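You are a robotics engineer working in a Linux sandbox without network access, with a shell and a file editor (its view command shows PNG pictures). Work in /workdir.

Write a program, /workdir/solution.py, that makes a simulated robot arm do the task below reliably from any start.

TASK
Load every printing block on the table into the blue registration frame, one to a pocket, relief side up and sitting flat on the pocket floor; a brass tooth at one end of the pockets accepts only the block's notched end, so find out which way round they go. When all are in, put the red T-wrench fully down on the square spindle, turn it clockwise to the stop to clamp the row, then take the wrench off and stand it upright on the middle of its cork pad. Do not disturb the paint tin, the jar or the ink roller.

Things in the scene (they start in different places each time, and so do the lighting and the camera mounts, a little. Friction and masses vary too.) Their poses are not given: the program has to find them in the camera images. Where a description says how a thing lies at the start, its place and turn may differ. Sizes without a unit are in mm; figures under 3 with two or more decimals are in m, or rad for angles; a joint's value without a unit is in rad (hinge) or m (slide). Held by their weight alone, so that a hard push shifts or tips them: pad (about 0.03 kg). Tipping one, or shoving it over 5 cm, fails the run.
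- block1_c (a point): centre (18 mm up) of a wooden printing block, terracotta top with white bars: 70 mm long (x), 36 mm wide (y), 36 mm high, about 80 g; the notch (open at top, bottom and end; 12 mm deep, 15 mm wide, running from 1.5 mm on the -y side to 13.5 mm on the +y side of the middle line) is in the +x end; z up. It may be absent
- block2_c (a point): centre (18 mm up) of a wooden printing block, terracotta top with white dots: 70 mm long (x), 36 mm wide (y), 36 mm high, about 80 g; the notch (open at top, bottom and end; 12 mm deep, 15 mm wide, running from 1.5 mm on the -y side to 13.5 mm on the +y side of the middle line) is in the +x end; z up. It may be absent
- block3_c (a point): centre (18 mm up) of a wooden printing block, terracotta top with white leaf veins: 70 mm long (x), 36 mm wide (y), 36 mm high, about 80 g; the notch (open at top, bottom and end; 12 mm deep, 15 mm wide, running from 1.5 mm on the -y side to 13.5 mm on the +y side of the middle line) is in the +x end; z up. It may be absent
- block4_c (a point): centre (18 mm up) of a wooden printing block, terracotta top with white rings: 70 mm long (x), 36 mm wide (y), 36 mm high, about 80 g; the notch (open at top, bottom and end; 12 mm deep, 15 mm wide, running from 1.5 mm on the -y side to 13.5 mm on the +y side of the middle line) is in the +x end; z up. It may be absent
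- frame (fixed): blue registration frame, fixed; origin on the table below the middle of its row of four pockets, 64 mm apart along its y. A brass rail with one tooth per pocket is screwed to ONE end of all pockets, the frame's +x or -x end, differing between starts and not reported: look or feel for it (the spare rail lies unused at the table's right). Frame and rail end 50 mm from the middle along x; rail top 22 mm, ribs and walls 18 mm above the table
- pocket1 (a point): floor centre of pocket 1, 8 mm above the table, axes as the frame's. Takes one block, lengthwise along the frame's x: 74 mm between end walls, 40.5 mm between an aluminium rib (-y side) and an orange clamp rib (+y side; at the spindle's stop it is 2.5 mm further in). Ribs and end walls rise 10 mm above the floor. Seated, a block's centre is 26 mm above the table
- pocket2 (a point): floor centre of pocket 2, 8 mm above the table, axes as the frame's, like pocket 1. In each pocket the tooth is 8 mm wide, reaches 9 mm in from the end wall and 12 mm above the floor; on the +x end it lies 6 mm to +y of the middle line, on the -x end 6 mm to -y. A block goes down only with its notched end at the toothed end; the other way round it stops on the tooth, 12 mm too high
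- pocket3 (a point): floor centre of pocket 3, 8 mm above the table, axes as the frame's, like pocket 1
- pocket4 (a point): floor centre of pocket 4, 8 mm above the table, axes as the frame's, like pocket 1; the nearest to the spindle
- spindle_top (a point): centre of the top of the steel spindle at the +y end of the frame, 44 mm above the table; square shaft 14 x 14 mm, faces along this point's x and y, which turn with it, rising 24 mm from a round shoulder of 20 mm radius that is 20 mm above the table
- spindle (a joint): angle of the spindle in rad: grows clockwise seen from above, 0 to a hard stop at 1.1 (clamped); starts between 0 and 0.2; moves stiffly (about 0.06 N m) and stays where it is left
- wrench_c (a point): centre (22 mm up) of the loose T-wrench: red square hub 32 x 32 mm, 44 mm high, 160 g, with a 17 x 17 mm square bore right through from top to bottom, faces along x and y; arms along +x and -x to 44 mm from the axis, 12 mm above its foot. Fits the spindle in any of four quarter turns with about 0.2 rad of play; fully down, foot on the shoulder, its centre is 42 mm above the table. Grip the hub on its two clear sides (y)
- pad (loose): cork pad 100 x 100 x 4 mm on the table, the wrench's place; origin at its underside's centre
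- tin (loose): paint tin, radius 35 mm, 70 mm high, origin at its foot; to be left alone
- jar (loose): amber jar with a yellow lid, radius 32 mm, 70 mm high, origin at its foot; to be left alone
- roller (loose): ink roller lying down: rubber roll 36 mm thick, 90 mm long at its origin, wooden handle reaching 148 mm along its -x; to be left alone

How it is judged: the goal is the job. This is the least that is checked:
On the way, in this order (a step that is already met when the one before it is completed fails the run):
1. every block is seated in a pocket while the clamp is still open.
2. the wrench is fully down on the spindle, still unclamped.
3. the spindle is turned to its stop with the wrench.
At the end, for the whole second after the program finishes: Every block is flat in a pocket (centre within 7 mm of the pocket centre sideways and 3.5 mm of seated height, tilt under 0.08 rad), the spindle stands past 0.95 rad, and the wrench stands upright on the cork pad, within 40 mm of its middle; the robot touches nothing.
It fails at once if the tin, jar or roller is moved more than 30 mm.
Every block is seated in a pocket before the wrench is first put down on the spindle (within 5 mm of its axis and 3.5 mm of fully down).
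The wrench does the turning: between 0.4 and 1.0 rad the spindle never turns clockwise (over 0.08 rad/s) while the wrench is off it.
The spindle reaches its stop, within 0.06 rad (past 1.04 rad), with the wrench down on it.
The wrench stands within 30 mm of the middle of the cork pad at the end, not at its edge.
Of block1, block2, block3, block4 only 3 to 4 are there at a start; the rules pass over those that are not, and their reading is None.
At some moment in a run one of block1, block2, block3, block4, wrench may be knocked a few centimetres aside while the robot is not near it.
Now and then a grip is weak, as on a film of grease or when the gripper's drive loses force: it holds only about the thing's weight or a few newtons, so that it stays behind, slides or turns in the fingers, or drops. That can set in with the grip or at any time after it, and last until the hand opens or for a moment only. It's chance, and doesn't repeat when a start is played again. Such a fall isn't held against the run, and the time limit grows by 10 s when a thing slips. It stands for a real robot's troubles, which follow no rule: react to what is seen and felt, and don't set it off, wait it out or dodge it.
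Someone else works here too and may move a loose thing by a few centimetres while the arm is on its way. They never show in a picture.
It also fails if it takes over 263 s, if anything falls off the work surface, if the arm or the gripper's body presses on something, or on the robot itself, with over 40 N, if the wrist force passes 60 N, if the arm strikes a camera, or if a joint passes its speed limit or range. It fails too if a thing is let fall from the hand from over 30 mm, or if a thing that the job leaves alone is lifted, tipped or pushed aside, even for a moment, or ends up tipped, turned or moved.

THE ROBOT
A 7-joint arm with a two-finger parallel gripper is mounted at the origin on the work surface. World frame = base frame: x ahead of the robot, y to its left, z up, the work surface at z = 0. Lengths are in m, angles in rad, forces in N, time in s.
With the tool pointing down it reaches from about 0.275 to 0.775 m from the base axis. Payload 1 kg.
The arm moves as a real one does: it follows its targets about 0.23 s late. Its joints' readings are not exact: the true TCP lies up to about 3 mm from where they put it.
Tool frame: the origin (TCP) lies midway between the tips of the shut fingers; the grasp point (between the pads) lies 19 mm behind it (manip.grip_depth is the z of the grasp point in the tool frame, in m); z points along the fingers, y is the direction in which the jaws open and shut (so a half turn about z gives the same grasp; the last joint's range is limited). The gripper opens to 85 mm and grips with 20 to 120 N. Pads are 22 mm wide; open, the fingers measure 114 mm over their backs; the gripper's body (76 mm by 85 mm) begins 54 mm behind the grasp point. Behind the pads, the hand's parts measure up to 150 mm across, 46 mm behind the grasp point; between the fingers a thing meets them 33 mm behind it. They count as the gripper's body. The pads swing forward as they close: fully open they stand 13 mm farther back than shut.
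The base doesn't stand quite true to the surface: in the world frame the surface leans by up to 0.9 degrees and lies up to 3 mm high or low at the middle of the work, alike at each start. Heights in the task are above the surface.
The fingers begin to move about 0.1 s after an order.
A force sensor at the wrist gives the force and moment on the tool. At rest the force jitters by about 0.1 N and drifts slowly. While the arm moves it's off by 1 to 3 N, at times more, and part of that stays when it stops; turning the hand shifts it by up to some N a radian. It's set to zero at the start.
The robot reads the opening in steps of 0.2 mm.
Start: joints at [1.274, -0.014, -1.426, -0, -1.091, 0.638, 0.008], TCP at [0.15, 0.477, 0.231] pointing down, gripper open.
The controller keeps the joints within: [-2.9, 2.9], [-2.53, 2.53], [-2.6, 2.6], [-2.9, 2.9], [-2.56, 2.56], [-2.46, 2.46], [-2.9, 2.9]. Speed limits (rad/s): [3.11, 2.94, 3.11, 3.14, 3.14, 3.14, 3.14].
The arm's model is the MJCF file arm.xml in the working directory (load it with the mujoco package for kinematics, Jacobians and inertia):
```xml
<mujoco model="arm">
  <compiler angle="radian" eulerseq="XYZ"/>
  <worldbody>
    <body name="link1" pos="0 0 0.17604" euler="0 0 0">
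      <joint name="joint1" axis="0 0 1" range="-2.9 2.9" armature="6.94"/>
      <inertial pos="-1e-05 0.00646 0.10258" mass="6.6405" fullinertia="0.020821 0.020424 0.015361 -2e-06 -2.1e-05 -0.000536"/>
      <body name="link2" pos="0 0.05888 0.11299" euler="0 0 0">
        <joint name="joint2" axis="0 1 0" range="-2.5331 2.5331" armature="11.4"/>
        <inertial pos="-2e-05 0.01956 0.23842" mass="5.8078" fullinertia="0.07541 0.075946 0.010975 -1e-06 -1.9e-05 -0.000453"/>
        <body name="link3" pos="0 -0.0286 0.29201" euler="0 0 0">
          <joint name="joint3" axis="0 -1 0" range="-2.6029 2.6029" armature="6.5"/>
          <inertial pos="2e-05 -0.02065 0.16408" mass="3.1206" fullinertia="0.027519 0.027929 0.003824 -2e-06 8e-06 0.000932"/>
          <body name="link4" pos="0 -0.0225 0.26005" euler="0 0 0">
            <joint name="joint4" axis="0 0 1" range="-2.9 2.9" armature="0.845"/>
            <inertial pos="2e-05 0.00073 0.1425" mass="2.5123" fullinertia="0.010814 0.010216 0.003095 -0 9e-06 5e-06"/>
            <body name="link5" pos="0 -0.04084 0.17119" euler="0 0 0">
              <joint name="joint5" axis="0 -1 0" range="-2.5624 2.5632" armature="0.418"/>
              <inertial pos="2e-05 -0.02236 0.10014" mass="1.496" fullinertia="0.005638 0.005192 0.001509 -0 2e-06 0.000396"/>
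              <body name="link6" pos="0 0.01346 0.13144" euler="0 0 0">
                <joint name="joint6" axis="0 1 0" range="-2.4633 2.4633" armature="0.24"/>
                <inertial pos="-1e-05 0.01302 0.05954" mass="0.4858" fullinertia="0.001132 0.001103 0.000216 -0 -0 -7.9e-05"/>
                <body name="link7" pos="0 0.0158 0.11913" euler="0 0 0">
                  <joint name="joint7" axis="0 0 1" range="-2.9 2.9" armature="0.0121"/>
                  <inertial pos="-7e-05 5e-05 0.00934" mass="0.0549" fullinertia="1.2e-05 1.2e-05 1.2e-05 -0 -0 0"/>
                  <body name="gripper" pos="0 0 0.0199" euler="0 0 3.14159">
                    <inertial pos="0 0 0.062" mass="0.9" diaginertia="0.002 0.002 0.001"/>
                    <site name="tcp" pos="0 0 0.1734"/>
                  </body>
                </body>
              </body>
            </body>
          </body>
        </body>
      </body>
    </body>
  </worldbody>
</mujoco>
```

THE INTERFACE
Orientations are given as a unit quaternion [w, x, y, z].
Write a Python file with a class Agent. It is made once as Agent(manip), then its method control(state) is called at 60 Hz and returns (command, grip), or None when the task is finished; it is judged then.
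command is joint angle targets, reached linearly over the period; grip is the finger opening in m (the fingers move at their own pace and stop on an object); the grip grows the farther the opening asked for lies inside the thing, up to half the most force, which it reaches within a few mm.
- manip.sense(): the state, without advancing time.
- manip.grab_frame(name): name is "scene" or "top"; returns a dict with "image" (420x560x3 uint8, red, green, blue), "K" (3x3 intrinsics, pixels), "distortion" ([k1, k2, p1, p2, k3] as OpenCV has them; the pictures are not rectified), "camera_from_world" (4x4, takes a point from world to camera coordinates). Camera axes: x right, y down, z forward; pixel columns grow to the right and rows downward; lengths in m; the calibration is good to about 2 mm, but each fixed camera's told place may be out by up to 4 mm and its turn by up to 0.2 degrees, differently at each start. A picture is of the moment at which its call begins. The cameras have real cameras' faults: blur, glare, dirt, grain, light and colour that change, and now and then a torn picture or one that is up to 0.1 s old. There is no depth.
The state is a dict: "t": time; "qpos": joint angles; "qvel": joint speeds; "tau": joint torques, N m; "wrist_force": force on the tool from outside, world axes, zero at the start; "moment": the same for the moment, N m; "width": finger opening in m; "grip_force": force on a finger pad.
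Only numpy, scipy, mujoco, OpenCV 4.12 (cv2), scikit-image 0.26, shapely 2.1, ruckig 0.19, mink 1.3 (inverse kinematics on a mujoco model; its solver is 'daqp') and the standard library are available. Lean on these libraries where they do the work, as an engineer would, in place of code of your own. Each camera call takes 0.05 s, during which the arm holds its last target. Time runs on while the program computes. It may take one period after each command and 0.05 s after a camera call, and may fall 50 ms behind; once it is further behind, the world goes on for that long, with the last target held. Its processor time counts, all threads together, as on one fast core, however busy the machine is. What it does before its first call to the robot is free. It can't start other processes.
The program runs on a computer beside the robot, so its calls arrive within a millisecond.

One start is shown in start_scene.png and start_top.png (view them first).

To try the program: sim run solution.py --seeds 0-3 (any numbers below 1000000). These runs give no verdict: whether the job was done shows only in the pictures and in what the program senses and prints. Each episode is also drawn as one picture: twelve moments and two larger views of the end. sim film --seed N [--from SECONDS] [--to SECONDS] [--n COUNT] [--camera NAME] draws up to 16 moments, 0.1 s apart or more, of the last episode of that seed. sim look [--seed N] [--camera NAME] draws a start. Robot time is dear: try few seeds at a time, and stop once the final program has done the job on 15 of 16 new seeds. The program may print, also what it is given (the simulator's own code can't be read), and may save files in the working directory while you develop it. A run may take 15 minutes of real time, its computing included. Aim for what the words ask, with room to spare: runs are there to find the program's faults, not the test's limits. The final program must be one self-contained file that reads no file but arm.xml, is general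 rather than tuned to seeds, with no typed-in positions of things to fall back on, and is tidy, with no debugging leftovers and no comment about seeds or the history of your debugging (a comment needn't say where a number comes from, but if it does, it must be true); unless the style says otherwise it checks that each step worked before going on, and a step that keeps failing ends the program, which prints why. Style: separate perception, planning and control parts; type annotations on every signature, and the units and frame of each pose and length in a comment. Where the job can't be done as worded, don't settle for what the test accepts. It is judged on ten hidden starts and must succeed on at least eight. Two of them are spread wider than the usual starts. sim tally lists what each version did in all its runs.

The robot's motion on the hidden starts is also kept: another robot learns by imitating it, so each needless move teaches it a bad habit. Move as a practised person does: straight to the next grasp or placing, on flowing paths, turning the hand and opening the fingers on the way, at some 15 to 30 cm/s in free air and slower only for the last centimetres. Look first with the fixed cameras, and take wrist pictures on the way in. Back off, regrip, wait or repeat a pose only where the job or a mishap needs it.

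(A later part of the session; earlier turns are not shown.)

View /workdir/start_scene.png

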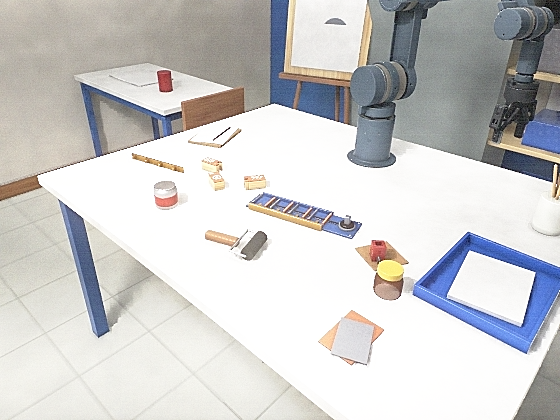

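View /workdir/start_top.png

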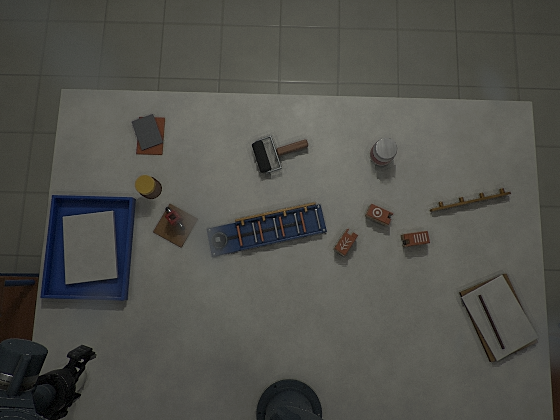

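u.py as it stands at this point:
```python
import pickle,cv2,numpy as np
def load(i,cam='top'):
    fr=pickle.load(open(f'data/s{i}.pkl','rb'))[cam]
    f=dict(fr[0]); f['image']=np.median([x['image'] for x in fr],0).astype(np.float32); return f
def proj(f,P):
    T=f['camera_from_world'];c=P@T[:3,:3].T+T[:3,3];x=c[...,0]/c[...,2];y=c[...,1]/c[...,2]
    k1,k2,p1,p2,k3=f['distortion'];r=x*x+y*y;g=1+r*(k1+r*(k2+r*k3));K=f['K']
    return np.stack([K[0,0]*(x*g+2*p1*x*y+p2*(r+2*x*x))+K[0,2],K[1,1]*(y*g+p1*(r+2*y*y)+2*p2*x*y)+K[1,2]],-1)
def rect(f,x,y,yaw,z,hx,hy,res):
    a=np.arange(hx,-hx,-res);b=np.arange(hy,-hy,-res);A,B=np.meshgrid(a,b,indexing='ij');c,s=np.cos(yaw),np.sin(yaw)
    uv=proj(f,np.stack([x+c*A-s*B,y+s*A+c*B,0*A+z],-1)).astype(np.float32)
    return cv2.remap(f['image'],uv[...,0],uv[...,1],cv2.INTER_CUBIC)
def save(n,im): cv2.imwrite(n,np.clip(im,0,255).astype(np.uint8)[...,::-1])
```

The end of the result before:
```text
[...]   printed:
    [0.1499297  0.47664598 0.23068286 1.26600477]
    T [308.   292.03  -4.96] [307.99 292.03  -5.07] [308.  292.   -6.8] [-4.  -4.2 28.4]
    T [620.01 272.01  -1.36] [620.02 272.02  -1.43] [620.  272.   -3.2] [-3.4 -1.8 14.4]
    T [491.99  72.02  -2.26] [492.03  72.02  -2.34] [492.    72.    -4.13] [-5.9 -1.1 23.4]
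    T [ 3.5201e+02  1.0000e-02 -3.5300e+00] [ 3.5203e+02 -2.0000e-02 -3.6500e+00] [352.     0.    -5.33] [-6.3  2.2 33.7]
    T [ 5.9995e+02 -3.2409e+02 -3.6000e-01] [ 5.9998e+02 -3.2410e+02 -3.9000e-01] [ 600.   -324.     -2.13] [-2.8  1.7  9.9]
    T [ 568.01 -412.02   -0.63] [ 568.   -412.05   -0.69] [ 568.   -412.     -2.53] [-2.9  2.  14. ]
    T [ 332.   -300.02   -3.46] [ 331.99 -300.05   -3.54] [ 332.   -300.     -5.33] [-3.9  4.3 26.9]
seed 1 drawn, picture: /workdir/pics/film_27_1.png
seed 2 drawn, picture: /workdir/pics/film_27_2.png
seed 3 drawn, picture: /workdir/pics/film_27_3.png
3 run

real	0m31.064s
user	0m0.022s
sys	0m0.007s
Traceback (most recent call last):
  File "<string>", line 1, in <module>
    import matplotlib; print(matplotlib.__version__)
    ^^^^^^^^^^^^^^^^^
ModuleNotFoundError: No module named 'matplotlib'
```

```bash
cd /workdir; python - <<'E'
import pickle,numpy as np
np.set_printoptions(precision=3,suppress=True,linewidth=170)
T=np.array([[432,232,-3.38],[608,280,-1.52],[452,140,-2.86],[352,0,-3.52],[632,-312,0],[552,-400,-.84],[332,-272,-3.45],[264,364,-5.77],[456,136,-2.8],[460,52,-2.54],[700,-184,.61],[256,-308,-4.3],[308,292,-4.96],[620,272,-1.36],[492,72,-2.26],[600,-324,-.36],[568,-412,-.63]])
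A=np.c_[np.ones(len(T)),T[:,:2]];c=np.linalg.lstsq(A,T[:,2],rcond=None)[0];print(c*[1,1e3,1e3],A@c-T[:,2])
L=pickle.load(open('probe.pkl','rb'))
g=lambda k:np.array([l[k] for l in L])
q,qp,t=g('q'),g('qpos'),g('t')
for j in (0,1,2,4,5):
  dq=np.diff(q[:,j]);dp=np.diff(qp[:,j]);n=30
  A=np.array([dq[i-n:i][::-1] for i in range(n,len(dq))]);from scipy.optimize import nnls
  h=np.linalg.solve(A.T@A+1e-8*np.eye(n),A.T@dp[n-1:-1]);print(j,h.round(2))
for l in L[0:420:5]: print(round(l['t'],2),l['tag'],l['cmd'][:3]*1e3,l['p']*1e3,l['wrist_force'].round(1),l['moment'],round(l['width']*1e3,1),round(l['grip_force'],1))
print(qp[::300])
E
```

```text
[-7.8   11.369 -2.025] [ 0.022  0.065 -0.085 -0.278  0.017  0.126 -0.025  0.234 -0.091 -0.136 -0.079  0.034  0.07   0.058 -0.092  0.037  0.122]
0 [ 0.31 -0.23 -0.18 -0.05  0.05  0.06  0.07  0.03  0.09  0.12  0.13  0.01  0.    0.1   0.14  0.06  0.06  0.08  0.02 -0.02  0.05  0.06 -0.04 -0.02  0.07  0.11  0.07 -0.26
 -0.37  0.5 ]
1 [ 0.26 -0.3   0.04 -0.06  0.11 -0.07  0.07 -0.04  0.07  0.08 -0.06  0.05 -0.02  0.1   0.13  0.21  0.17  0.14  0.09  0.06  0.01  0.13  0.03  0.07  0.07 -0.02 -0.16 -0.55
 -0.99  1.37]
2 [ 0.06 -0.27 -0.03  0.15  0.07  0.02  0.1   0.07  0.08 -0.04  0.09 -0.04  0.09  0.08  0.07  0.1   0.09 -0.01  0.2   0.05  0.18  0.01  0.13 -0.02  0.03  0.23  0.16 -0.7
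 -2.37  2.43]
4 [ 0.07  0.01 -0.06 -0.05 -0.03  0.03  0.03  0.08 -0.01  0.06  0.06  0.01 -0.04  0.01  0.09  0.31  0.26  0.47  0.3   0.13 -0.27 -0.35 -0.38 -0.32 -0.23 -0.01  0.26  0.36
  0.51 -0.3 ]
5 [-0.24  0.22  0.11 -0.12  0.1  -0.08  0.05  0.15 -0.04  0.14 -0.01  0.07  0.03 -0.06 -0.04  0.09  0.08  0.33  0.41  0.5   0.   -0.27 -0.48 -0.43 -0.19  0.07  0.19  0.11
  0.07  0.22]
0.0 move [149.918 476.63  230.685] [149.916 476.632 230.687] [0. 0. 0.] [ 0.001  0.003 -0.002] 85.5 0.0
0.13 move [150.289 476.264 230.325] [149.932 476.646 230.694] [-0.  -0.1 -0.1] [ 0.003  0.003 -0.001] 85.5 0.0
0.22 move [152.001 474.573 228.664] [149.934 476.634 230.685] [-0.   0.2  0.1] [-0.001 -0.002 -0.001] 77.6 0.0
0.3 move [155.719 470.902 225.056] [149.928 476.648 230.677] [ 0.1 -0.1 -0. ] [0.012 0.004 0.002] 66.2 0.0
0.38 move [161.726 464.972 219.229] [150.936 477.024 230.465] [-0.5  0.1  0.1] [0.022 0.023 0.006] 54.0 0.0
0.47 move [169.984 456.819 211.216] [153.815 475.38  228.249] [ 0.4  0.5 -0.3] [0.017 0.022 0.005] 41.4 0.0
0.55 move [180.201 446.732 201.304] [158.412 470.329 223.343] [0.1 0.8 0.9] [ 0.024  0.027 -0.005] 28.1 0.0
0.63 move [191.886 435.196 189.967] [165.058 463.02  216.437] [-1.4  1.2  0.1] [0.022 0.024 0.001] 14.8 0.0
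0.72 move [204.413 422.829 177.813] [173.709 454.282 208.04 ] [0.3 0.3 0.9] [ 0.011  0.013 -0.003] 2.0 0.0
0.8 move [217.083 410.32  165.52 ] [183.983 444.336 198.336] [-0.6  0.1  1.9] [0.007 0.021 0.004] 0.0 0.0
0.88 move [229.185 398.372 153.778] [195.42  433.197 187.412] [ 1.3 -0.5  1.1] [ 0.013  0.002 -0.003] 0.0 0.0
0.97 move [240.056 387.639 143.231] [207.439 421.205 175.738] [-0.6  0.1  2.1] [ 0.003 -0.001 -0.004] 0.0 0.0
1.05 move [249.146 378.665 134.412] [219.12  408.709 163.928] [ 0.3 -0.7  0.2] [-0.004 -0.007  0.004] 0.0 0.0
1.13 move [256.073 371.826 127.69 ] [229.863 396.397 152.658] [ 0.3 -1.1  0.9] [-0.008 -0.016  0.005] 0.0 0.0
1.22 move [260.692 367.266 123.209] [239.442 385.632 142.656] [-0.8 -1.4 -0.1] [-0.015 -0.018 -0.004] 0.0 0.0
1.3 move [263.15  364.839 120.825] [247.697 377.229 134.405] [ 0.4 -1.7 -0.7] [-0.02  -0.02   0.006] 0.0 0.0
1.38 move [263.951 364.049 120.048] [254.197 371.457 128.349] [ 0.4 -0.9 -1.3] [-0.024 -0.019 -0.004] 0.0 0.0
1.47 move [264.    364.    119.948] [258.625 367.831 124.454] [ 0.6 -0.2 -0.9] [-0.01  -0.022 -0.003] 0.0 0.0
1.55 move [264.    364.    118.081] [261.199 365.95  122.338] [ 0.4 -0.  -0.3] [-0.012 -0.02  -0.003] 0.0 0.0
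1.63 move [264.    364.    111.748] [262.547 365.246 121.229] [ 0.1 -0.4 -0.1] [-0.006 -0.008  0.001] 0.0 0.0
1.72 move [264.    364.    100.212] [263.488 365.333 119.96 ] [-0.1 -0.2 -0.2] [-0.     0.005 -0.006] 0.0 0.0
1.8 move [264.    364.     84.326] [264.369 365.961 117.136] [-0.3 -0.1  0.4] [-0.007 -0.    -0.007] 0.0 0.0
1.88 move [264. 364.  66.] [265.104 366.566 110.342] [ 0.2 -0.2  1.6] [ 0.004 -0.001 -0.   ] 0.0 0.0
1.97 move [264.    364.     47.674] [265.17  366.35   97.539] [0.2 0.6 0.7] [-0.001 -0.003 -0.004] 0.0 0.0
2.05 move [264.    364.     31.788] [264.72  365.439  80.504] [ 0.4 -0.7  0.4] [-0.001 -0.003 -0.007] 0.0 0.0
2.13 move [264.    364.     20.252] [264.09  364.402  62.2  ] [-0.   0.5 -0.5] [-0.003  0.004 -0.   ] 0.0 0.0
2.22 move [264.    364.     13.919] [263.581 363.606  45.187] [ 0.   0.6 -1.1] [ 0.001  0.005 -0.002] 0.0 0.0
2.3 move [264.    364.     12.052] [263.286 363.089  31.352] [ 0.9 -0.1 -0.5] [-0.007 -0.004  0.002] 0.0 0.0
2.38 move [264. 364.  12.] [263.21  362.958  21.835] [-0.9 -0.3 -0.7] [-0.     0.002 -0.006] 0.0 0.0
2.47 move [264. 364.  12.] [263.437 363.236  16.658] [-0.2 -0.4 -0.8] [-0.004  0.011 -0.006] 0.0 0.0
2.55 move [264. 364.  12.] [263.9   363.886  14.586] [-0.2 -0.2 -0.2] [-0.001  0.002 -0.005] 0.0 0.0
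2.63 move [264. 364.  12.] [264.274 364.437  13.87 ] [ 0.1 -0.3  0.1] [-0.004  0.004 -0.007] 0.0 0.0
2.72 move [264. 364.  12.] [264.409 364.6    13.433] [-0.1 -0.2 -0.1] [-0.001 -0.009 -0.001] 0.0 0.0
2.8 move [264. 364.  12.] [264.36  364.549  13.032] [-0.1 -0.  -0.1] [-0.01  -0.004  0.002] 0.0 0.0
2.88 down [264.  364.   11.6] [264.235 364.371  12.662] [-0.2  0.1  0. ] [-0.005  0.     0.   ] 0.0 0.0
2.97 down [264.    364.     10.933] [264.156 364.254  12.388] [-0.2 -0.3  0.2] [ 0.    -0.003  0.002] 0.0 0.0
3.05 down [264.    364.     10.267] [264.131 364.233  12.042] [ 0.  -0.4  0.2] [-0.007 -0.001  0.001] 0.0 0.0
3.13 down [264.  364.    9.6] [264.087 364.174  11.488] [-0.  -0.1  0.1] [ 0.002 -0.004  0.001] 0.0 0.0
3.22 down [264.    364.      8.933] [264.041 364.09   10.831] [-0.1 -0.5  0.1] [-0.008 -0.006 -0.007] 0.0 0.0
3.3 down [264.    364.      8.267] [263.984 364.011  10.126] [ 0.2 -0.4  0.1] [-0.002 -0.003 -0.008] 0.0 0.0
3.38 down [264.  364.    7.6] [263.984 364.017   9.466] [ 0.1 -0.3  0.3] [0.001 0.006 0.003] 0.0 0.0
3.47 down [264.    364.      6.933] [263.987 364.017   8.813] [-0.1 -0.2  0.1] [-0.006 -0.006  0.004] 0.0 0.0
3.55 down [264.    364.      6.267] [263.985 364.009   8.159] [ 0.3 -0.3  0.2] [-0.01   0.001 -0.004] 0.0 0.0
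3.63 down [264.  364.    5.6] [263.972 363.998   7.478] [ 0.1 -0.2  0.2] [0.001 0.002 0.003] 0.0 0.0
3.72 down [264.    364.      4.933] [263.979 364.017   6.832] [-0.1 -0.5  0.2] [-0.005  0.008 -0.001] 0.0 0.0
3.8 down [264.    364.      4.267] [263.979 364.012   6.169] [ 0.1 -0.   0.5] [-0.007 -0.004 -0.002] 0.0 0.0
3.88 down [264.  364.    3.6] [263.963 364.004   5.479] [-0.2  0.   0.4] [-0.002 -0.007  0.002] 0.0 0.0
3.97 down [264.    364.      2.933] [263.973 364.005   4.822] [-0.1 -0.2  0.2] [-0.001 -0.003  0.003] 0.0 0.0
4.05 down [264.    364.      2.267] [263.995 364.005   4.163] [ 0.4 -0.5  0. ] [ 0.003  0.006 -0.003] 0.0 0.0
4.13 down [264.  364.    1.6] [263.975 364.01    3.484] [-0.1 -0.2  0.3] [-0.004 -0.001 -0.002] 0.0 0.0
4.22 down [264.    364.      0.933] [263.991 364.031   2.834] [0.2 0.1 0.1] [-0.004  0.002 -0.001] 0.0 0.0
4.3 down [264.    364.      0.267] [264.009 364.012   2.164] [ 0.3 -0.3  0.1] [-0.     0.004  0.003] 0.0 0.0
4.38 down [264.  364.   -0.4] [263.994 364.015   1.5  ] [ 0.1 -0.2  0.3] [ 0.002  0.005 -0.001] 0.0 0.0
4.47 down [264.    364.     -1.067] [263.989 364.02    0.833] [0.  0.3 0.2] [-0.012 -0.004  0.004] 0.0 0.0
4.55 down [264.    364.     -1.733] [263.987 364.005   0.167] [0.2 0.  0.1] [-0.005 -0.006 -0.001] 0.0 0.0
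4.63 down [264.  364.   -2.4] [263.984 364.01   -0.498] [ 0.1 -0.1  0.3] [ 0.001 -0.005  0.001] 0.0 0.0
4.72 down [264.    364.     -3.067] [263.981 364.002  -1.176] [ 0.4 -0.3  0.4] [ 0.004  0.003 -0.008] 0.0 0.0
4.8 down [264.    364.     -3.733] [263.996 364.031  -1.823] [0.2 0.  0. ] [-0.003 -0.001  0.001] 0.0 0.0
4.88 down [264.  364.   -4.4] [263.957 364.015  -2.52 ] [ 0.3 -0.3  0.2] [0.002 0.001 0.001] 0.0 0.0
4.97 down [264.    364.     -5.067] [263.985 364.017  -3.164] [-0.  -0.3  0.1] [-0.002 -0.001  0.003] 0.0 0.0
5.05 down [264.    364.     -5.733] [263.979 364.016  -3.847] [-0.3 -0.   0.1] [-0.001 -0.    -0.003] 0.0 0.0
5.13 down [264.  364.   -6.4] [263.985 364.015  -4.497] [-0.1 -0.3 -0.1] [ 0.    -0.003 -0.01 ] 0.0 0.0
5.22 down [264.    364.     -7.067] [263.982 364.017  -5.169] [-0.3 -0.2 -0.3] [-0.    -0.003 -0.002] 0.0 0.0
5.3 hold [264.  364.   -7.6] [263.984 364.035  -5.768] [-0.5 -1.3  8.1] [-0.261  0.046 -0.011] 0.0 4.2
5.38 hold [264.  364.   -7.6] [264.004 364.029  -5.814] [-1.5 -3.2 17.5] [-0.557  0.218 -0.003] 0.0 8.8
5.47 hold [264.  364.   -7.6] [263.979 364.024  -5.837] [-2.  -3.7 18.3] [-0.702  0.316 -0.007] 0.0 9.0
5.55 hold [264.  364.   -7.6] [264.003 364.023  -5.87 ] [-2.7 -4.8 25.8] [-0.867  0.439 -0.007] 0.0 12.9
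5.63 hold [264.  364.   -7.6] [264.011 364.017  -5.865] [-3.  -4.9 26.7] [-0.909  0.465 -0.005] 0.0 13.3
5.72 hold [264.  364.   -7.6] [264.016 364.034  -5.86 ] [-3.  -5.  26.7] [-0.941  0.488 -0.004] 0.0 13.3
5.8 hold [264.  364.   -7.6] [264.005 364.048  -5.862] [-2.9 -5.2 26.9] [-0.939  0.498 -0.004] 0.0 13.3
5.88 hold [264.  364.   -7.6] [264.004 364.027  -5.865] [-2.8 -5.1 26.7] [-0.937  0.499 -0.005] 0.0 13.4
5.97 up [264.    364.     -6.374] [264.013 364.041  -5.856] [-3.  -5.2 26.8] [-0.954  0.487 -0.005] 0.0 13.4
6.05 up [264.    364.      0.633] [264.001 364.013  -5.87 ] [-3.3 -5.  26.9] [-0.939  0.501 -0.007] 0.0 13.4
6.13 up [264.    364.     15.369] [264.014 364.017  -5.864] [-2.9 -5.  26.8] [-0.954  0.502  0.001] 0.0 13.4
6.22 up [264.    364.     36.629] [263.831 363.8    -5.339] [ 0.5  0.3 -0.9] [ 0.045 -0.032 -0.004] 0.0 0.0
6.3 up [264.    364.     61.179] [261.177 360.069   0.16 ] [ 0.6 -0.8 -1.9] [-0.027  0.022  0.003] 0.0 0.0
6.38 up [264.    364.     84.884] [260.643 359.339  16.041] [-0.7 -0.1 -2.4] [-0.019  0.017 -0.008] 0.0 0.0
6.47 up [264.    364.    103.834] [262.904 362.484  39.463] [1.1 1.3 0.7] [ 0.017 -0.007 -0.005] 0.0 0.0
6.55 up [264.    364.    115.471] [264.56  364.82   63.342] [ 1.4 -0.  -0.2] [ 0.01  -0.003  0.001] 0.0 0.0
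6.63 up [264.    364.    119.717] [265.037 365.492  84.271] [-1.  -1.2  0.1] [-0.004 -0.009 -0.002] 0.0 0.0
6.72 move [264.025 363.97  120.   ] [265.254 365.811 100.59 ] [ 1.4  0.7 -0.5] [ 0.007  0.002 -0.003] 0.0 0.0
6.8 move [264.977 362.84  120.   ] [265.204 365.749 110.67 ] [1.3 0.5 0.5] [ 0.01  -0.003 -0.006] 0.0 0.0
6.88 move [268.467 358.696 120.   ] [264.703 364.827 115.145] [ 0.3 -0.1  0.8] [0.005 0.001 0.004] 0.0 0.0
6.97 move [275.475 350.374 120.   ] [264.727 363.056 116.667] [-0.2 -0.   0.1] [ 0.014  0.016 -0.004] 0.0 0.0
[[ 1.274 -0.014 -1.427  0.    -1.092  0.638  0.008]
 [ 0.952  0.027 -1.889  0.    -0.949  0.276  0.012]
 [ 0.298  0.085 -1.801  0.    -0.938  0.318  0.012]
 [ 0.121 -0.028 -1.786  0.    -1.015  0.369  0.012]
 [ 0.086 -0.209 -1.827  0.    -1.126  0.399  0.018]
 [ 0.011 -0.284 -2.164 -0.001 -1.085  0.177  0.015]
 [-0.252  0.818 -0.932  0.    -0.675  0.717  0.009]
 [-0.621  0.678 -1.102  0.    -0.739  0.622  0.01 ]
 [-0.868 -0.153 -2.015  0.    -1.032  0.247  0.013]]
```

```bash
cd /workdir; mkdir -p src; cat > src/a_head.py <<'E'
"""Load the printing blocks into the frame, clamp them with the T-wrench, put the wrench back.

Parts: geometry, perception (model fitting in the two fixed cameras), planning (grasps, heights,
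what touch says about the camera's error), control (trajectories, inverse kinematics), the job.

Units are m, rad, s, N and N m. Frames:
  world   the robot's base frame.
  table   the world frame tilted and shifted so that z = 0 is the work surface.
  own     a thing's frame: origin at the middle of its underside, z up.
A Pose is [x, y, z, yaw] in the table frame. A "seen" pose is where the top camera puts a thing,
an "arm" pose is where the joint readings put it; the two differ by a few millimetres.
"""
from __future__ import annotations

import time
from collections import deque
from dataclasses import dataclass, field
from typing import Any, Callable, Generator, Iterable, Optional, Sequence, TypeVar

import cv2
import mink
import mujoco
import numpy as np
import ruckig
import shapely
from scipy import ndimage
from scipy.spatial.transform import Rotation
from shapely import affinity

cv2.setNumThreads(1)

T = TypeVar("T")
Array = np.ndarray
Pose = np.ndarray                    # [x, y, z (m), yaw (rad)], table frame unless said otherwise
Steps = Generator[None, None, T]     # work that is spread over control periods and returns a T

# ======================================================================================
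# Geometry
# ======================================================================================

# The work surface, z = a + b x + c y (m, world frame), measured by touching it with the fingertips.
SURFACE = (-0.0078, 0.01137, -0.00203)
WORLD_FROM_TABLE = np.eye(4)         # homogeneous, m
WORLD_FROM_TABLE[:3, :3] = Rotation.from_rotvec([SURFACE[2], -SURFACE[1], 0.0]).as_matrix()
WORLD_FROM_TABLE[2, 3] = SURFACE[0]

MM = 1e-3                            # m
# Sizes of things (m, own frames).
BLOCK_SIZE = (0.070, 0.036, 0.036)
POCKET_Y = (-0.096, -0.032, 0.032, 0.096)
POCKET_SIZE = (0.074, 0.0405)
POCKET_FLOOR, POCKET_RIM, RAIL_TOP = 0.008, 0.018, 0.022
SPINDLE_Y, SPINDLE_SIDE, SHOULDER_TOP, SPINDLE_TOP = 0.178, 0.014, 0.020, 0.044
HUB_SIDE, HUB_HEIGHT, BORE_SIDE, WRENCH_REACH = 0.032, 0.044, 0.017, 0.044
PAD_TOP = 0.004
CAN_RADIUS, CAN_HEIGHT = 0.035, 0.070    # covers both the tin and the jar
# Angles of the spindle (rad, clockwise from above).
SPINDLE_START, SPINDLE_STOP, WRENCH_PLAY = 0.1, 1.1, 0.24


def wrap(angle: float, period: float = 2 * np.pi) -> float:
    """The angle (rad) brought to within half a period of zero."""
    return (angle + period / 2) % period - period / 2


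def turn(yaw: float) -> Array:
    """Rotation matrix for a turn (rad) about z."""
    c, s = np.cos(yaw), np.sin(yaw)
    return np.array([[c, -s, 0.0], [s, c, 0.0], [0.0, 0.0, 1.0]])


def compose(pose: Pose, local: Sequence[float]) -> Pose:
    """Table-frame pose of `local`, a pose in the own frame of a thing at `pose`."""
    return np.append(pose[:3] + turn(pose[3]) @ np.asarray(local[:3]), pose[3] + local[3])


def at_height(pose: Pose, z: float) -> Pose:
    """The same pose at height z (m, table frame)."""
    return np.array([pose[0], pose[1], z, pose[3]])


def apart(a: Array, b: Array) -> float:
    """Horizontal distance (m) of two poses or points in the same frame."""
    return float(np.hypot(a[0] - b[0], a[1] - b[1]))


def finish(steps: Steps[T]) -> T:
    """Do a piece of stepwise computing at once."""
    while True:
        try:
            next(steps)
        except StopIteration as done:
            return done.value


E
cat > src/b_models.py <<'E'
# ======================================================================================
# Perception: what things look like
# ======================================================================================

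# Usual red, green and blue of each paint, with the table as 1.
PAINTS = {
    "table": (0.92, 0.92, 0.92), "terracotta": (0.85, 0.43, 0.33), "relief": (1.25, 1.2, 1.15),
    "wood_side": (0.80, 0.62, 0.43), "wood_end": (0.80, 0.62, 0.43), "wood_base": (1.0, 0.8, 0.55),
    "notch": (0.45, 0.33, 0.25), "blue": (0.20, 0.33, 0.62), "blue_side": (0.12, 0.2, 0.4),
    "brass": (0.92, 0.70, 0.35), "brass_side": (0.65, 0.5, 0.22), "orange": (1.05, 0.58, 0.42),
    "aluminium": (1.0, 1.02, 1.1), "steel": (0.85, 0.85, 0.88), "steel_side": (0.45, 0.45, 0.47),
    "black": (0.2, 0.2, 0.22), "cork": (0.90, 0.63, 0.40), "red": (0.85, 0.28, 0.28),
    "red_side": (0.58, 0.18, 0.17), "bore": (0.3, 0.12, 0.08), "lid": (0.85, 0.86, 0.88),
    "label": (0.68, 0.25, 0.25), "yellow": (1.1, 0.95, 0.35), "amber": (0.5, 0.36, 0.27),
}
PAINT_INDEX = {name: i for i, name in enumerate(PAINTS)}
PAINT_RGB = np.array(list(PAINTS.values()), np.float32)

# A flat face: corners (mm, own frame, anticlockwise from outside), paint, drawing layer.
Face = tuple[Array, str, int]


class Shape:
    """A thing's visible faces, packed for drawing. Lengths in m, own frame."""

    def __init__(self, faces: Sequence[Face]) -> None:
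        corners = [face[0] * MM for face in faces]
        self.corners = np.vstack(corners)
        self.starts = np.cumsum([0] + [len(c) for c in corners])
        self.centres = np.array([c.mean(axis=0) for c in corners])
        self.normals = np.array([np.cross(c, np.roll(c, -1, axis=0)).sum(axis=0) for c in corners])
        self.paints = [PAINT_INDEX[face[1]] for face in faces]
        self.layers = np.array([face[2] for face in faces])


def oblong(x0: float, x1: float, y0: float, y1: float) -> Array:
    """Anticlockwise outline of a rectangle (mm, own frame)."""
    return np.array([[x0, y0], [x1, y0], [x1, y1], [x0, y1]], float)


def disc(x: float, y: float, radius: float, corners: int = 16) -> Array:
    """Anticlockwise outline of a circle (mm, own frame)."""
    angles = np.linspace(0, 2 * np.pi, corners, endpoint=False)
    return np.c_[x + radius * np.cos(angles), y + radius * np.sin(angles)]


def stroke(a: Sequence[float], b: Sequence[float], width: float) -> Array:
    """Anticlockwise outline of a line from a to b (mm, own frame)."""
    along = np.subtract(b, a)
    side = np.array([-along[1], along[0]]) * width / 2 / np.linalg.norm(along)
    return np.array([a - side, b - side, b + side, a + side])


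def flat(outline: Array, z: float, paint: str, layer: int) -> list[Face]:
    """A level face at height z (mm, own frame)."""
    return [(np.c_[outline, np.full(len(outline), z)], paint, layer)]


def walls(outline: Array, z0: float, z1: float, paint: str, layer: int) -> list[Face]:
    """Upright faces from z0 to z1, one for each edge of an outline (mm, own frame)."""
    return [(np.array([[*a, z0], [*b, z0], [*b, z1], [*a, z1]]), paint, layer)
            for a, b in zip(outline, np.roll(outline, -1, axis=0))]


def prism(outline: Array, z0: float, z1: float, top: str, side: str, layer: int) -> list[Face]:
    """An outline raised from z0 to z1 (mm, own frame)."""
    return walls(outline, z0, z1, side, layer) + flat(outline, z1, top, layer + 1)


def block_shape(relief: str, quarter_rolls: int) -> Shape:
    """A printing block, rolled about its long axis; 0 is relief side up. Figures in mm."""
    outline = np.array([[-35, -18], [35, -18], [35, -1.5], [23, -1.5], [23, 13.5], [35, 13.5],
                        [35, 18], [-35, 18]])
    sides = ["wood_side", "wood_end", "notch", "notch", "notch", "wood_end", "wood_side", "wood_end"]
    faces = flat(outline, 36, "terracotta", 2) + flat(outline[::-1], 0, "wood_base", 2)
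    for low, high, paint in zip(walls(outline, 0, 30, "notch", 0),
                                walls(outline, 30, 36, "notch", 0), sides):
        faces += [low, high] if paint == "notch" else [(low[0], paint, 1), (high[0], "terracotta", 1)]
    if relief == "bars":
        marks = [oblong(x - 1.7, x + 1.7, -12, 12) for x in (-26, -17, -8, 1, 10)]
    elif relief == "dots":
        marks = [disc(x, y, 4.2, 10) for x in (-24, -9, 6) for y in (-9, 9)]
    elif relief == "leaf":
        marks = [oblong(-29, 13, -1, 1)]
        marks += [stroke((x, 0), (x + 12, y), 2.2) for x in (-26, -14, -2) for y in (-12, 12)]
    else:
        marks = [disc(-8, 0, 14)]
        faces += flat(disc(-8, 0, 10.5), 36, "terracotta", 4) + flat(disc(-8, 0, 5.5), 36, "relief", 5)
    for mark in marks:
        faces += flat(mark, 36, "relief", 3)
    roll, centre = Rotation.from_euler("x", quarter_rolls * np.pi / 2), np.array([0, 0, 18])
    return Shape([(roll.apply(c - centre) + centre, paint, layer) for c, paint, layer in faces])


def frame_shape(rail_end: int) -> Shape:
    """The frame with the brass rail at its +x (1) or -x (-1) end. Figures in mm."""
    spindle_y = SPINDLE_Y / MM
    faces = prism(oblong(-43, 43, -134, 208), 0, 8, "blue", "blue_side", 0)
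    faces += flat(oblong(-4, 4, -76, spindle_y), 8, "black", 2)
    for end in (-1, 1):
        faces += prism(end * oblong(37, 43, -122, 122), 8, 18, "blue", "blue_side", 3)
        for y in (-127, 201):
            faces += flat(disc(36 * end, y, 3.5, 8), 9, "steel", 2)
    for y in np.array(POCKET_Y) / MM:
        faces += prism(oblong(-30, 30, y - 24.25, y - 20.25), 8, 18, "aluminium", "steel_side", 3)
        faces += prism(oblong(-30, 30, y + 20.25, y + 25.25), 8, 18, "orange", "label", 3)
        faces += prism(rail_end * oblong(28, 43, 2, 10) + [0, y], 17, 20, "brass", "brass_side", 5)
    rail = rail_end * oblong(43, 50, -122, 122)
    faces += walls(rail, 0, 18, "brass_side", 2) + prism(rail, 18, 22, "brass", "brass_side", 7)
    faces += walls(rail, 0, 18, "brass_side", 7)[1:2]
    faces += prism(disc(0, spindle_y, 24), 8, 10, "steel_side", "steel_side", 3)
    faces += prism(disc(0, spindle_y, 20), 10, 20, "black", "black", 9)
    shaft = oblong(-7, 7, -7, 7) @ turn(SPINDLE_START)[:2, :2] + [0, spindle_y]
    return Shape(faces + prism(shaft, 20, 44, "steel", "steel_side", 11))


def wrench_shape() -> Shape:
    """The T-wrench. Figures in mm."""
    bore = oblong(-8.5, 8.5, -8.5, 8.5)
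    faces = prism(oblong(-16, 16, -16, 16), 0, 44, "red", "red_side", 0) + flat(bore, 44, "bore", 2)
    for end in (-1, 1):
        lay = Rotation.from_euler("y", end * np.pi / 2)
        arm = walls(disc(0, 0, 5, 8), 16, 33, "steel_side", 0)
        arm += prism(disc(0, 0, 6.5, 8), 33, 44, "black", "black", 0)
        faces += [(lay.apply(corners) + [0, 0, 12], paint, 0) for corners, paint, _ in arm]
    return Shape(faces)


RELIEFS = ("bars", "dots", "leaf", "rings")
BLOCKS = {relief: [block_shape(relief, rolls) for rolls in range(4)] for relief in RELIEFS}
FRAMES = {end: frame_shape(end) for end in (-1, 1)}
WRENCH = wrench_shape()
PAD = Shape(prism(oblong(-50, 50, -50, 50), 0, 4, "cork", "cork", 0))
TIN = Shape(prism(disc(0, 0, 35), 0, 70, "lid", "steel_side", 0)
            + walls(disc(0, 0, 35), 12, 48, "label", 1))
JAR = Shape(walls(disc(0, 0, 32), 0, 56, "amber", 0)
            + prism(disc(0, 0, 30), 56, 70, "yellow", "yellow", 1))

E
cat > src/c_fit.py <<'E'
# ======================================================================================
# Perception: fitting shapes to pictures
# ======================================================================================

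Placed = tuple[Shape, Pose]
Window = tuple[int, int, int, int]   # left, top, right, bottom (pixels)
SUPERSAMPLE = 4
# Red, green, blue -> two colour contrasts and a weak brightness, so that shadows count little.
CONTRASTS = np.array([[0.71, 0.41, 0.25], [-0.71, 0.41, 0.25], [0.0, -0.82, 0.25]], np.float32)


class View:
    """One picture, scaled so that the table is white, and its camera."""

    def __init__(self, shot: dict[str, Any], shift: Sequence[float] = (0.0, 0.0)) -> None:
        """`shift` (m, table x and y) is where this camera puts a thing less its seen pose."""
        camera_from_table = np.asarray(shot["camera_from_world"]) @ WORLD_FROM_TABLE
        self.rotation = camera_from_table[:3, :3]
        self.eye = -self.rotation.T @ camera_from_table[:3, 3] - [*shift, 0.0]   # m, table frame
        self.intrinsics = np.asarray(shot["K"], float)
        self.distortion = np.asarray(shot["distortion"], float)
        self.height, self.width = shot["image"].shape[:2]
        reach = np.mgrid[0.3:0.75:12j, -0.4:0.4:20j, 0:0:1j].reshape(3, -1).T   # m, table frame
        u, v = np.clip(self.project(reach), 0, [self.width - 1, self.height - 1]).astype(int).T
        white = np.maximum(np.median(shot["image"][v, u], axis=0), 1.0)
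        self.rgb = cv2.transform(shot["image"].astype(np.float32), np.diag(1 / white))
        self.contrast = cv2.transform(self.rgb, CONTRASTS.T)

    def project(self, points: Array) -> Array:
        """Pixels of points (m, table frame)."""
        rays = (points - self.eye) @ self.rotation.T
        zero = np.zeros(3)
        return cv2.projectPoints(rays, zero, zero, self.intrinsics, self.distortion)[0][:, 0]

    def locate(self, pixels: Array, z: float) -> Array:
        """Points (m, table frame) at height z that show at the pixels."""
        pixels = np.asarray(pixels, float).reshape(-1, 1, 2)
        ideal = cv2.undistortPoints(pixels, self.intrinsics, self.distortion)[:, 0]
        rays = np.c_[ideal, np.ones(len(ideal))] @ self.rotation
        return self.eye + rays * (z - self.eye[2]) / rays[:, 2:]

    def window(self, shape: Shape, pose: Pose, margin: int) -> Window:
        """The part of the picture that holds a thing, with a margin (pixels)."""
        pixels = self.project(shape.corners @ turn(pose[3]).T + pose[:3])
        low = np.floor(pixels.min(axis=0)).astype(int) - margin
        high = np.ceil(pixels.max(axis=0)).astype(int) + margin + 1
        return low[0], low[1], high[0], high[1]

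    def crop(self, window: Window) -> Array:
        """Contrasts within a window; the picture's border is repeated beyond it."""
        rows = self.contrast.take(np.arange(window[1], window[3]), axis=0, mode="clip")
        return rows.take(np.arange(window[0], window[2]), axis=1, mode="clip")

    def draw(self, things: Iterable[Placed], window: Window) -> Array:
        """Supersampled picture of paint indices; later things cover earlier ones."""
        left, top, right, bottom = window
        canvas = np.zeros(((bottom - top) * SUPERSAMPLE, (right - left) * SUPERSAMPLE), np.uint8)
        for shape, pose in things:
            rotation = turn(pose[3])
            pixels = self.project(shape.corners @ rotation.T + pose[:3])
            fixed = np.rint(((pixels - [left, top] + 0.5) * SUPERSAMPLE - 0.5) * 16).astype(np.int32)
            to_eye = (self.eye - pose[:3]) @ rotation - shape.centres
            order = np.lexsort((-np.hypot(to_eye[:, 0], to_eye[:, 1]), shape.layers))
            for i in order[((to_eye * shape.normals).sum(axis=1) > 0)[order]]:
                cv2.fillPoly(canvas, [fixed[shape.starts[i]:shape.starts[i + 1]]], shape.paints[i],
                             shift=4)
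        return canvas


@dataclass
class Match:
    """A fitted pose and how well the picture agrees with it (correlation, at most 1)."""
    pose: Pose
    score: float


def shrink(canvas: Array) -> Array:
    """A supersampled drawing as the camera would show it."""
    small = cv2.resize(canvas, None, fx=1 / SUPERSAMPLE, fy=1 / SUPERSAMPLE,
                       interpolation=cv2.INTER_AREA)
    return cv2.GaussianBlur(small.astype(np.float32), (3, 3), 0.5)


def surround(canvas: Array) -> Array:
    """Mask of the pixels on and just around a drawn thing."""
    inside = shrink(cv2.compare(canvas, 0, cv2.CMP_GT)) > 10
    return cv2.dilate(inside.astype(np.uint8), np.ones((3, 3), np.uint8))


def search(view: View, shape: Shape, near: Array, radius: float, yaws: Iterable[float],
           ground: str = "table") -> Steps[Match]:
    """Best whole-pixel match within `radius` (m) of `near` (m, table frame) among yaws (rad)."""
    colours = PAINT_RGB @ CONTRASTS
    colours[0] = colours[PAINT_INDEX[ground]]
    middle = near[:3] + [0.0, 0.0, shape.centres[:, 2].mean()]
    pixels = view.project(middle + np.c_[np.vstack([[0, 0], disc(0, 0, radius, 8)]), np.zeros(9)])
    du, dv = np.ceil(np.abs(pixels - pixels[0]).max(axis=0)).astype(int)
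    best = Match(np.append(near[:3], 0.0), -1.0)
    for yaw in yaws:
        pose = np.append(near[:3], yaw)
        left, top, right, bottom = window = view.window(shape, pose, 2)
        canvas = view.draw([(shape, pose)], window)
        mask = surround(canvas).astype(np.float32)
        template = shrink(colours.take(canvas, axis=0))
        template = (template - template[mask > 0].mean(axis=0)) * mask[..., None]
        area = view.crop((left - du, top - dv, right + du, bottom + dv))
        spread = cv2.matchTemplate((area ** 2).sum(axis=2), mask, cv2.TM_CCORR)
        for channel in cv2.split(area):
            spread -= cv2.matchTemplate(channel, mask, cv2.TM_CCORR) ** 2 / mask.sum()
        spread = np.maximum(spread, 0) + mask.sum() * 0.02 ** 2     # keeps blank areas from matching
        scores = cv2.matchTemplate(area, template, cv2.TM_CCORR) / np.sqrt(spread * (template ** 2).sum())
        _, score, _, (u, v) = cv2.minMaxLoc(scores)
        if score > best.score:
            pose[:2] = view.locate(pixels[0] + [u - du, v - dv], middle[2])[0, :2]
            best = Match(pose, score)
        yield
    return best


def refine(view: View, shape: Shape, start: Pose, behind: Sequence[Placed] = (),
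           before: Sequence[Placed] = (), rounds: int = 6) -> Steps[Match]:
    """Sub-pixel fit of x, y and yaw by Gauss-Newton steps, with each paint's colour left free."""
    window = view.window(shape, start, 5)
    backdrop = view.draw(behind, window)
    mask = surround(view.draw([(shape, start)], window)) > surround(view.draw(before, window))
    if mask.sum() < 40:
        return Match(start, 0.0)
    observed = view.crop(window)[mask]
    paints = sorted({0, *shape.paints, *(p for other, _ in behind for p in other.paints)})
    usual = PAINT_RGB[paints] @ CONTRASTS

    def coverage(pose: Pose) -> Array:
        """Share of each paint in each masked pixel."""
        canvas = view.draw([(shape, pose)], window)
        canvas = cv2.copyTo(canvas, canvas, backdrop.copy())
        return np.stack([shrink(cv2.compare(canvas, p, cv2.CMP_EQ))[mask] for p in paints], 1) / 255

    nudges = np.diag([MM, MM, 0.0, 1.5 * MM / np.abs(shape.corners[:, :2]).max()])[[0, 1, 3]]
    pose = start.copy()
    for _ in range(rounds):
        cover = coverage(pose)
        colours = np.linalg.solve(cover.T @ cover + 0.5 * np.eye(len(paints)),
                                  cover.T @ observed + 0.5 * usual)
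        misfit = observed - cover @ colours
        size = np.linalg.norm(misfit, axis=1, keepdims=True)
        weight = 1 / np.sqrt(1 + (size / (3 * np.median(size) + 1e-6)) ** 2)
        slopes = []
        for nudge in nudges:
            slopes.append(((coverage(pose + nudge) - coverage(pose - nudge)) @ colours * weight / 2).ravel())
            yield
        step = np.linalg.lstsq(np.transpose(slopes), (misfit * weight).ravel(), rcond=None)[0]
        pose += np.clip(step, -2.5, 2.5) @ nudges
        if np.abs(step).max() < 0.1:
            break
    expected = coverage(pose) @ usual
    expected, observed = expected - expected.mean(axis=0), observed - observed.mean(axis=0)
    norm = np.linalg.norm(expected) * np.linalg.norm(observed) + 1e-9
    return Match(pose, float((expected * observed).sum() / norm))


def patches(view: View, mask: Array, z: float, least: float, most: float) -> list[tuple[Pose, float]]:
    """Patches of a mask that lie within the arm's reach and cover `least` to `most` m^2 at height z.

    Each is a pose on the table, its yaw along the patch, and the patch's length (m)."""
    mask = cv2.morphologyEx(mask.astype(np.uint8), cv2.MORPH_CLOSE, np.ones((4, 4), np.uint8))
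    found = []
    for contour in cv2.findContours(mask, cv2.RETR_EXTERNAL, cv2.CHAIN_APPROX_SIMPLE)[0]:
        outline = view.locate(contour, z)[:, :2].astype(np.float32)
        (x, y), (a, b), degrees = cv2.minAreaRect(outline)
        if least < cv2.contourArea(outline) < most and x > 0.1 and 0.2 < np.hypot(x, y) < 0.88:
            found.append((np.array([x, y, 0.0, np.radians(degrees + 90 * (b > a))]), max(a, b)))
    return found


E
cat src/[abc]_*.py > per.py; cat > t1.py <<'E'
from per import *
import u,pickle,time
np.set_printoptions(precision=3,suppress=True,linewidth=170)
out={};ms=[]
for i in range(24):
    t=time.time();v=View(u.load(i));r,g,b=cv2.split(cv2.GaussianBlur(v.rgb,(0,0),1));s=r+g+b+.05
    fr=[]
    for p,l in patches(v,(b-r)/s>.08,.01,.008,.05):
        y=wrap(p[3]+np.pi/2,np.pi)
        for e in(-1,1): fr.append((finish(search(v,FRAMES[e],compose(np.r_[p[:3],y],[0,-.037,0,0]),.04,y+np.array([-.04,0,.04]))),e))
    m,e=max(fr,key=lambda a:a[0].score);F=finish(refine(v,FRAMES[e],m.pose))
    bl={};ms.append(((r-g)/s*1000)[90:350,100:480])
    for p,l in patches(v,(r-g)/s>.07,.036,.001,.005):
        c=[(finish(search(v,BLOCKS[k][0],p,.015,p[3]+np.array([-.15,0,.15,3,3.14,3.3]))),k) for k in RELIEFS]
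        m,k=max(c,key=lambda a:a[0].score);m=finish(refine(v,BLOCKS[k][0],m.pose))
        if m.score>.7 and(k not in bl or bl[k].score<m.score): bl[k]=m
    pd=max([finish(search(v,PAD,p,.015,np.arange(0,1.57,.1))) for p,l in patches(v,(r-b)/s>.08,.004,.005,.02)],key=lambda m:m.score)
    w=finish(search(v,WRENCH,at_height(pd.pose,.004),.04,np.arange(0,3.14,.15),'cork'))
    pd=finish(refine(v,PAD,pd.pose,before=[(WRENCH,w.pose)]));w=finish(refine(v,WRENCH,w.pose,[(PAD,pd.pose)]))
    print(i,e,F.pose,round(F.score,2),{k:round(m.score,2) for k,m in bl.items()},round(pd.score,2),round(w.score,2),round(time.time()-t,2))
    out[i]=dict(frame=(e,F.pose),pad=pd.pose,wrench=w.pose,**{k:m.pose for k,m in bl.items()})
pickle.dump(out,open('fits.pkl','wb'))
E
cat > t2.py <<'E'
from per import *
import u,pickle
out=pickle.load(open('fits.pkl','rb'));V={i:View(u.load(i)) for i in out}
def rc(v,p,z,xr,yr,res):
    A,B=np.meshgrid(np.arange(xr[1],xr[0],-res),np.arange(yr[1],yr[0],-res),indexing='ij')
    P=np.stack([A,B,0*A+z],-1).reshape(-1,3)*MM@turn(p[3]).T+p[:3]
    uv=v.project(P).reshape(*A.shape,2).astype(np.float32);return cv2.remap(v.rgb,uv[...,0],uv[...,1],cv2.INTER_CUBIC)*190
rows=[np.mean([rc(V[i],o['frame'][1],18,(-60,60),(-150,225),.25) for i,o in out.items() if o['frame'][0]==e],0) for e in(1,-1)]
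rows.append(np.hstack([np.mean([rc(V[i],o[k],z,(-50,50),(-25,25),.2) for i,o in out.items() if k in o],0) for k,z in[(k,36) for k in RELIEFS]+[('wrench',44),('wrench',12)]]))
u.save('a.png',np.vstack(rows))
E
export OMP_NUM_THREADS=1; python t1.py; python t2.py
```

View /workdir/a.png

```text
0 -1 [ 0.671 -0.001  0.    -0.044] 0.78 {'dots': 0.88, 'rings': 0.83, 'leaf': 0.85} 0.43 0.5 0.78
1 -1 [ 0.691 -0.017  0.     0.066] 0.91 {'rings': 0.84, 'dots': 0.82, 'leaf': 0.83} 0.85 0.75 0.72
2 -1 [ 0.605  0.03   0.    -0.013] 0.81 {'leaf': 0.81, 'bars': 0.76, 'rings': 0.81} 0.84 0.71 0.63
3 -1 [ 0.668 -0.03   0.     0.   ] 0.77 {'dots': 0.75, 'leaf': 0.82, 'rings': 0.74} 0.87 0.7 0.73
4 -1 [ 0.671 -0.028  0.     0.114] 0.85 {'dots': 0.77, 'rings': 0.77, 'leaf': 0.83, 'bars': 0.73} 0.87 0.77 0.82
5 1 [0.659 0.005 0.    0.161] 0.89 {'rings': 0.9, 'leaf': 0.83, 'dots': 0.85} 0.85 0.64 0.58
6 1 [ 0.617  0.05   0.    -0.091] 0.83 {'rings': 0.83, 'dots': 0.86, 'bars': 0.79, 'leaf': 0.8} 0.8 0.68 0.63
7 -1 [ 0.658  0.01   0.    -0.127] 0.82 {'leaf': 0.88, 'dots': 0.83, 'rings': 0.77} 0.77 0.72 0.7
8 1 [ 0.632 -0.055  0.    -0.246] 0.82 {'bars': 0.72, 'leaf': 0.7, 'dots': 0.78, 'rings': 0.78} 0.85 0.52 0.7
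9 1 [0.652 0.003 0.    0.234] 0.88 {'dots': 0.79, 'rings': 0.82} 0.86 0.71 0.6
10 -1 [0.579 0.031 0.    0.149] 0.91 {'leaf': 0.89, 'dots': 0.87, 'rings': 0.86, 'bars': 0.8} 0.85 0.62 0.69
11 1 [ 0.521  0.07   0.    -0.032] 0.86 {'bars': 0.71, 'leaf': 0.71, 'rings': 0.83} 0.75 0.76 0.63
12 -1 [0.611 0.139 0.    0.087] 0.8 {} 0.89 0.8 0.58
13 -1 [ 0.684  0.023  0.    -0.047] 0.86 {'leaf': 0.84, 'dots': 0.8, 'rings': 0.81} 0.83 0.57 0.58
14 1 [ 0.593 -0.022  0.     0.346] 0.8 {'rings': 0.77, 'leaf': 0.76, 'dots': 0.75} 0.86 0.77 0.73
15 1 [0.585 0.159 0.    0.019] 0.79 {'rings': 0.76} 0.88 0.71 0.64
16 -1 [0.632 0.122 0.    0.063] 0.89 {'dots': 0.77, 'leaf': 0.78} 0.85 0.67 0.57
17 1 [0.551 0.092 0.    0.094] 0.87 {'bars': 0.72, 'rings': 0.81, 'dots': 0.86} 0.82 0.6 0.62
18 1 [0.586 0.028 0.    0.118] 0.86 {'leaf': 0.88, 'rings': 0.85, 'dots': 0.88, 'bars': 0.72} 0.78 0.67 0.7
19 1 [ 0.677  0.002  0.    -0.063] 0.86 {'dots': 0.84, 'rings': 0.71, 'leaf': 0.72} 0.83 0.56 0.63
20 1 [0.637 0.069 0.    0.284] 0.85 {'dots': 0.71, 'rings': 0.81, 'leaf': 0.8} 0.8 0.6 0.66
21 1 [0.676 0.042 0.    0.122] 0.75 {'rings': 0.76, 'bars': 0.75, 'dots': 0.85} 0.82 0.58 0.71
22 1 [ 0.552 -0.029  0.     0.462] 0.74 {'rings': 0.84, 'leaf': 0.79, 'dots': 0.82} 0.77 0.57 0.74
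23 -1 [ 0.531  0.074  0.    -0.056] 0.81 {'dots': 0.83, 'leaf': 0.8} 0.88 0.77 0.73
```

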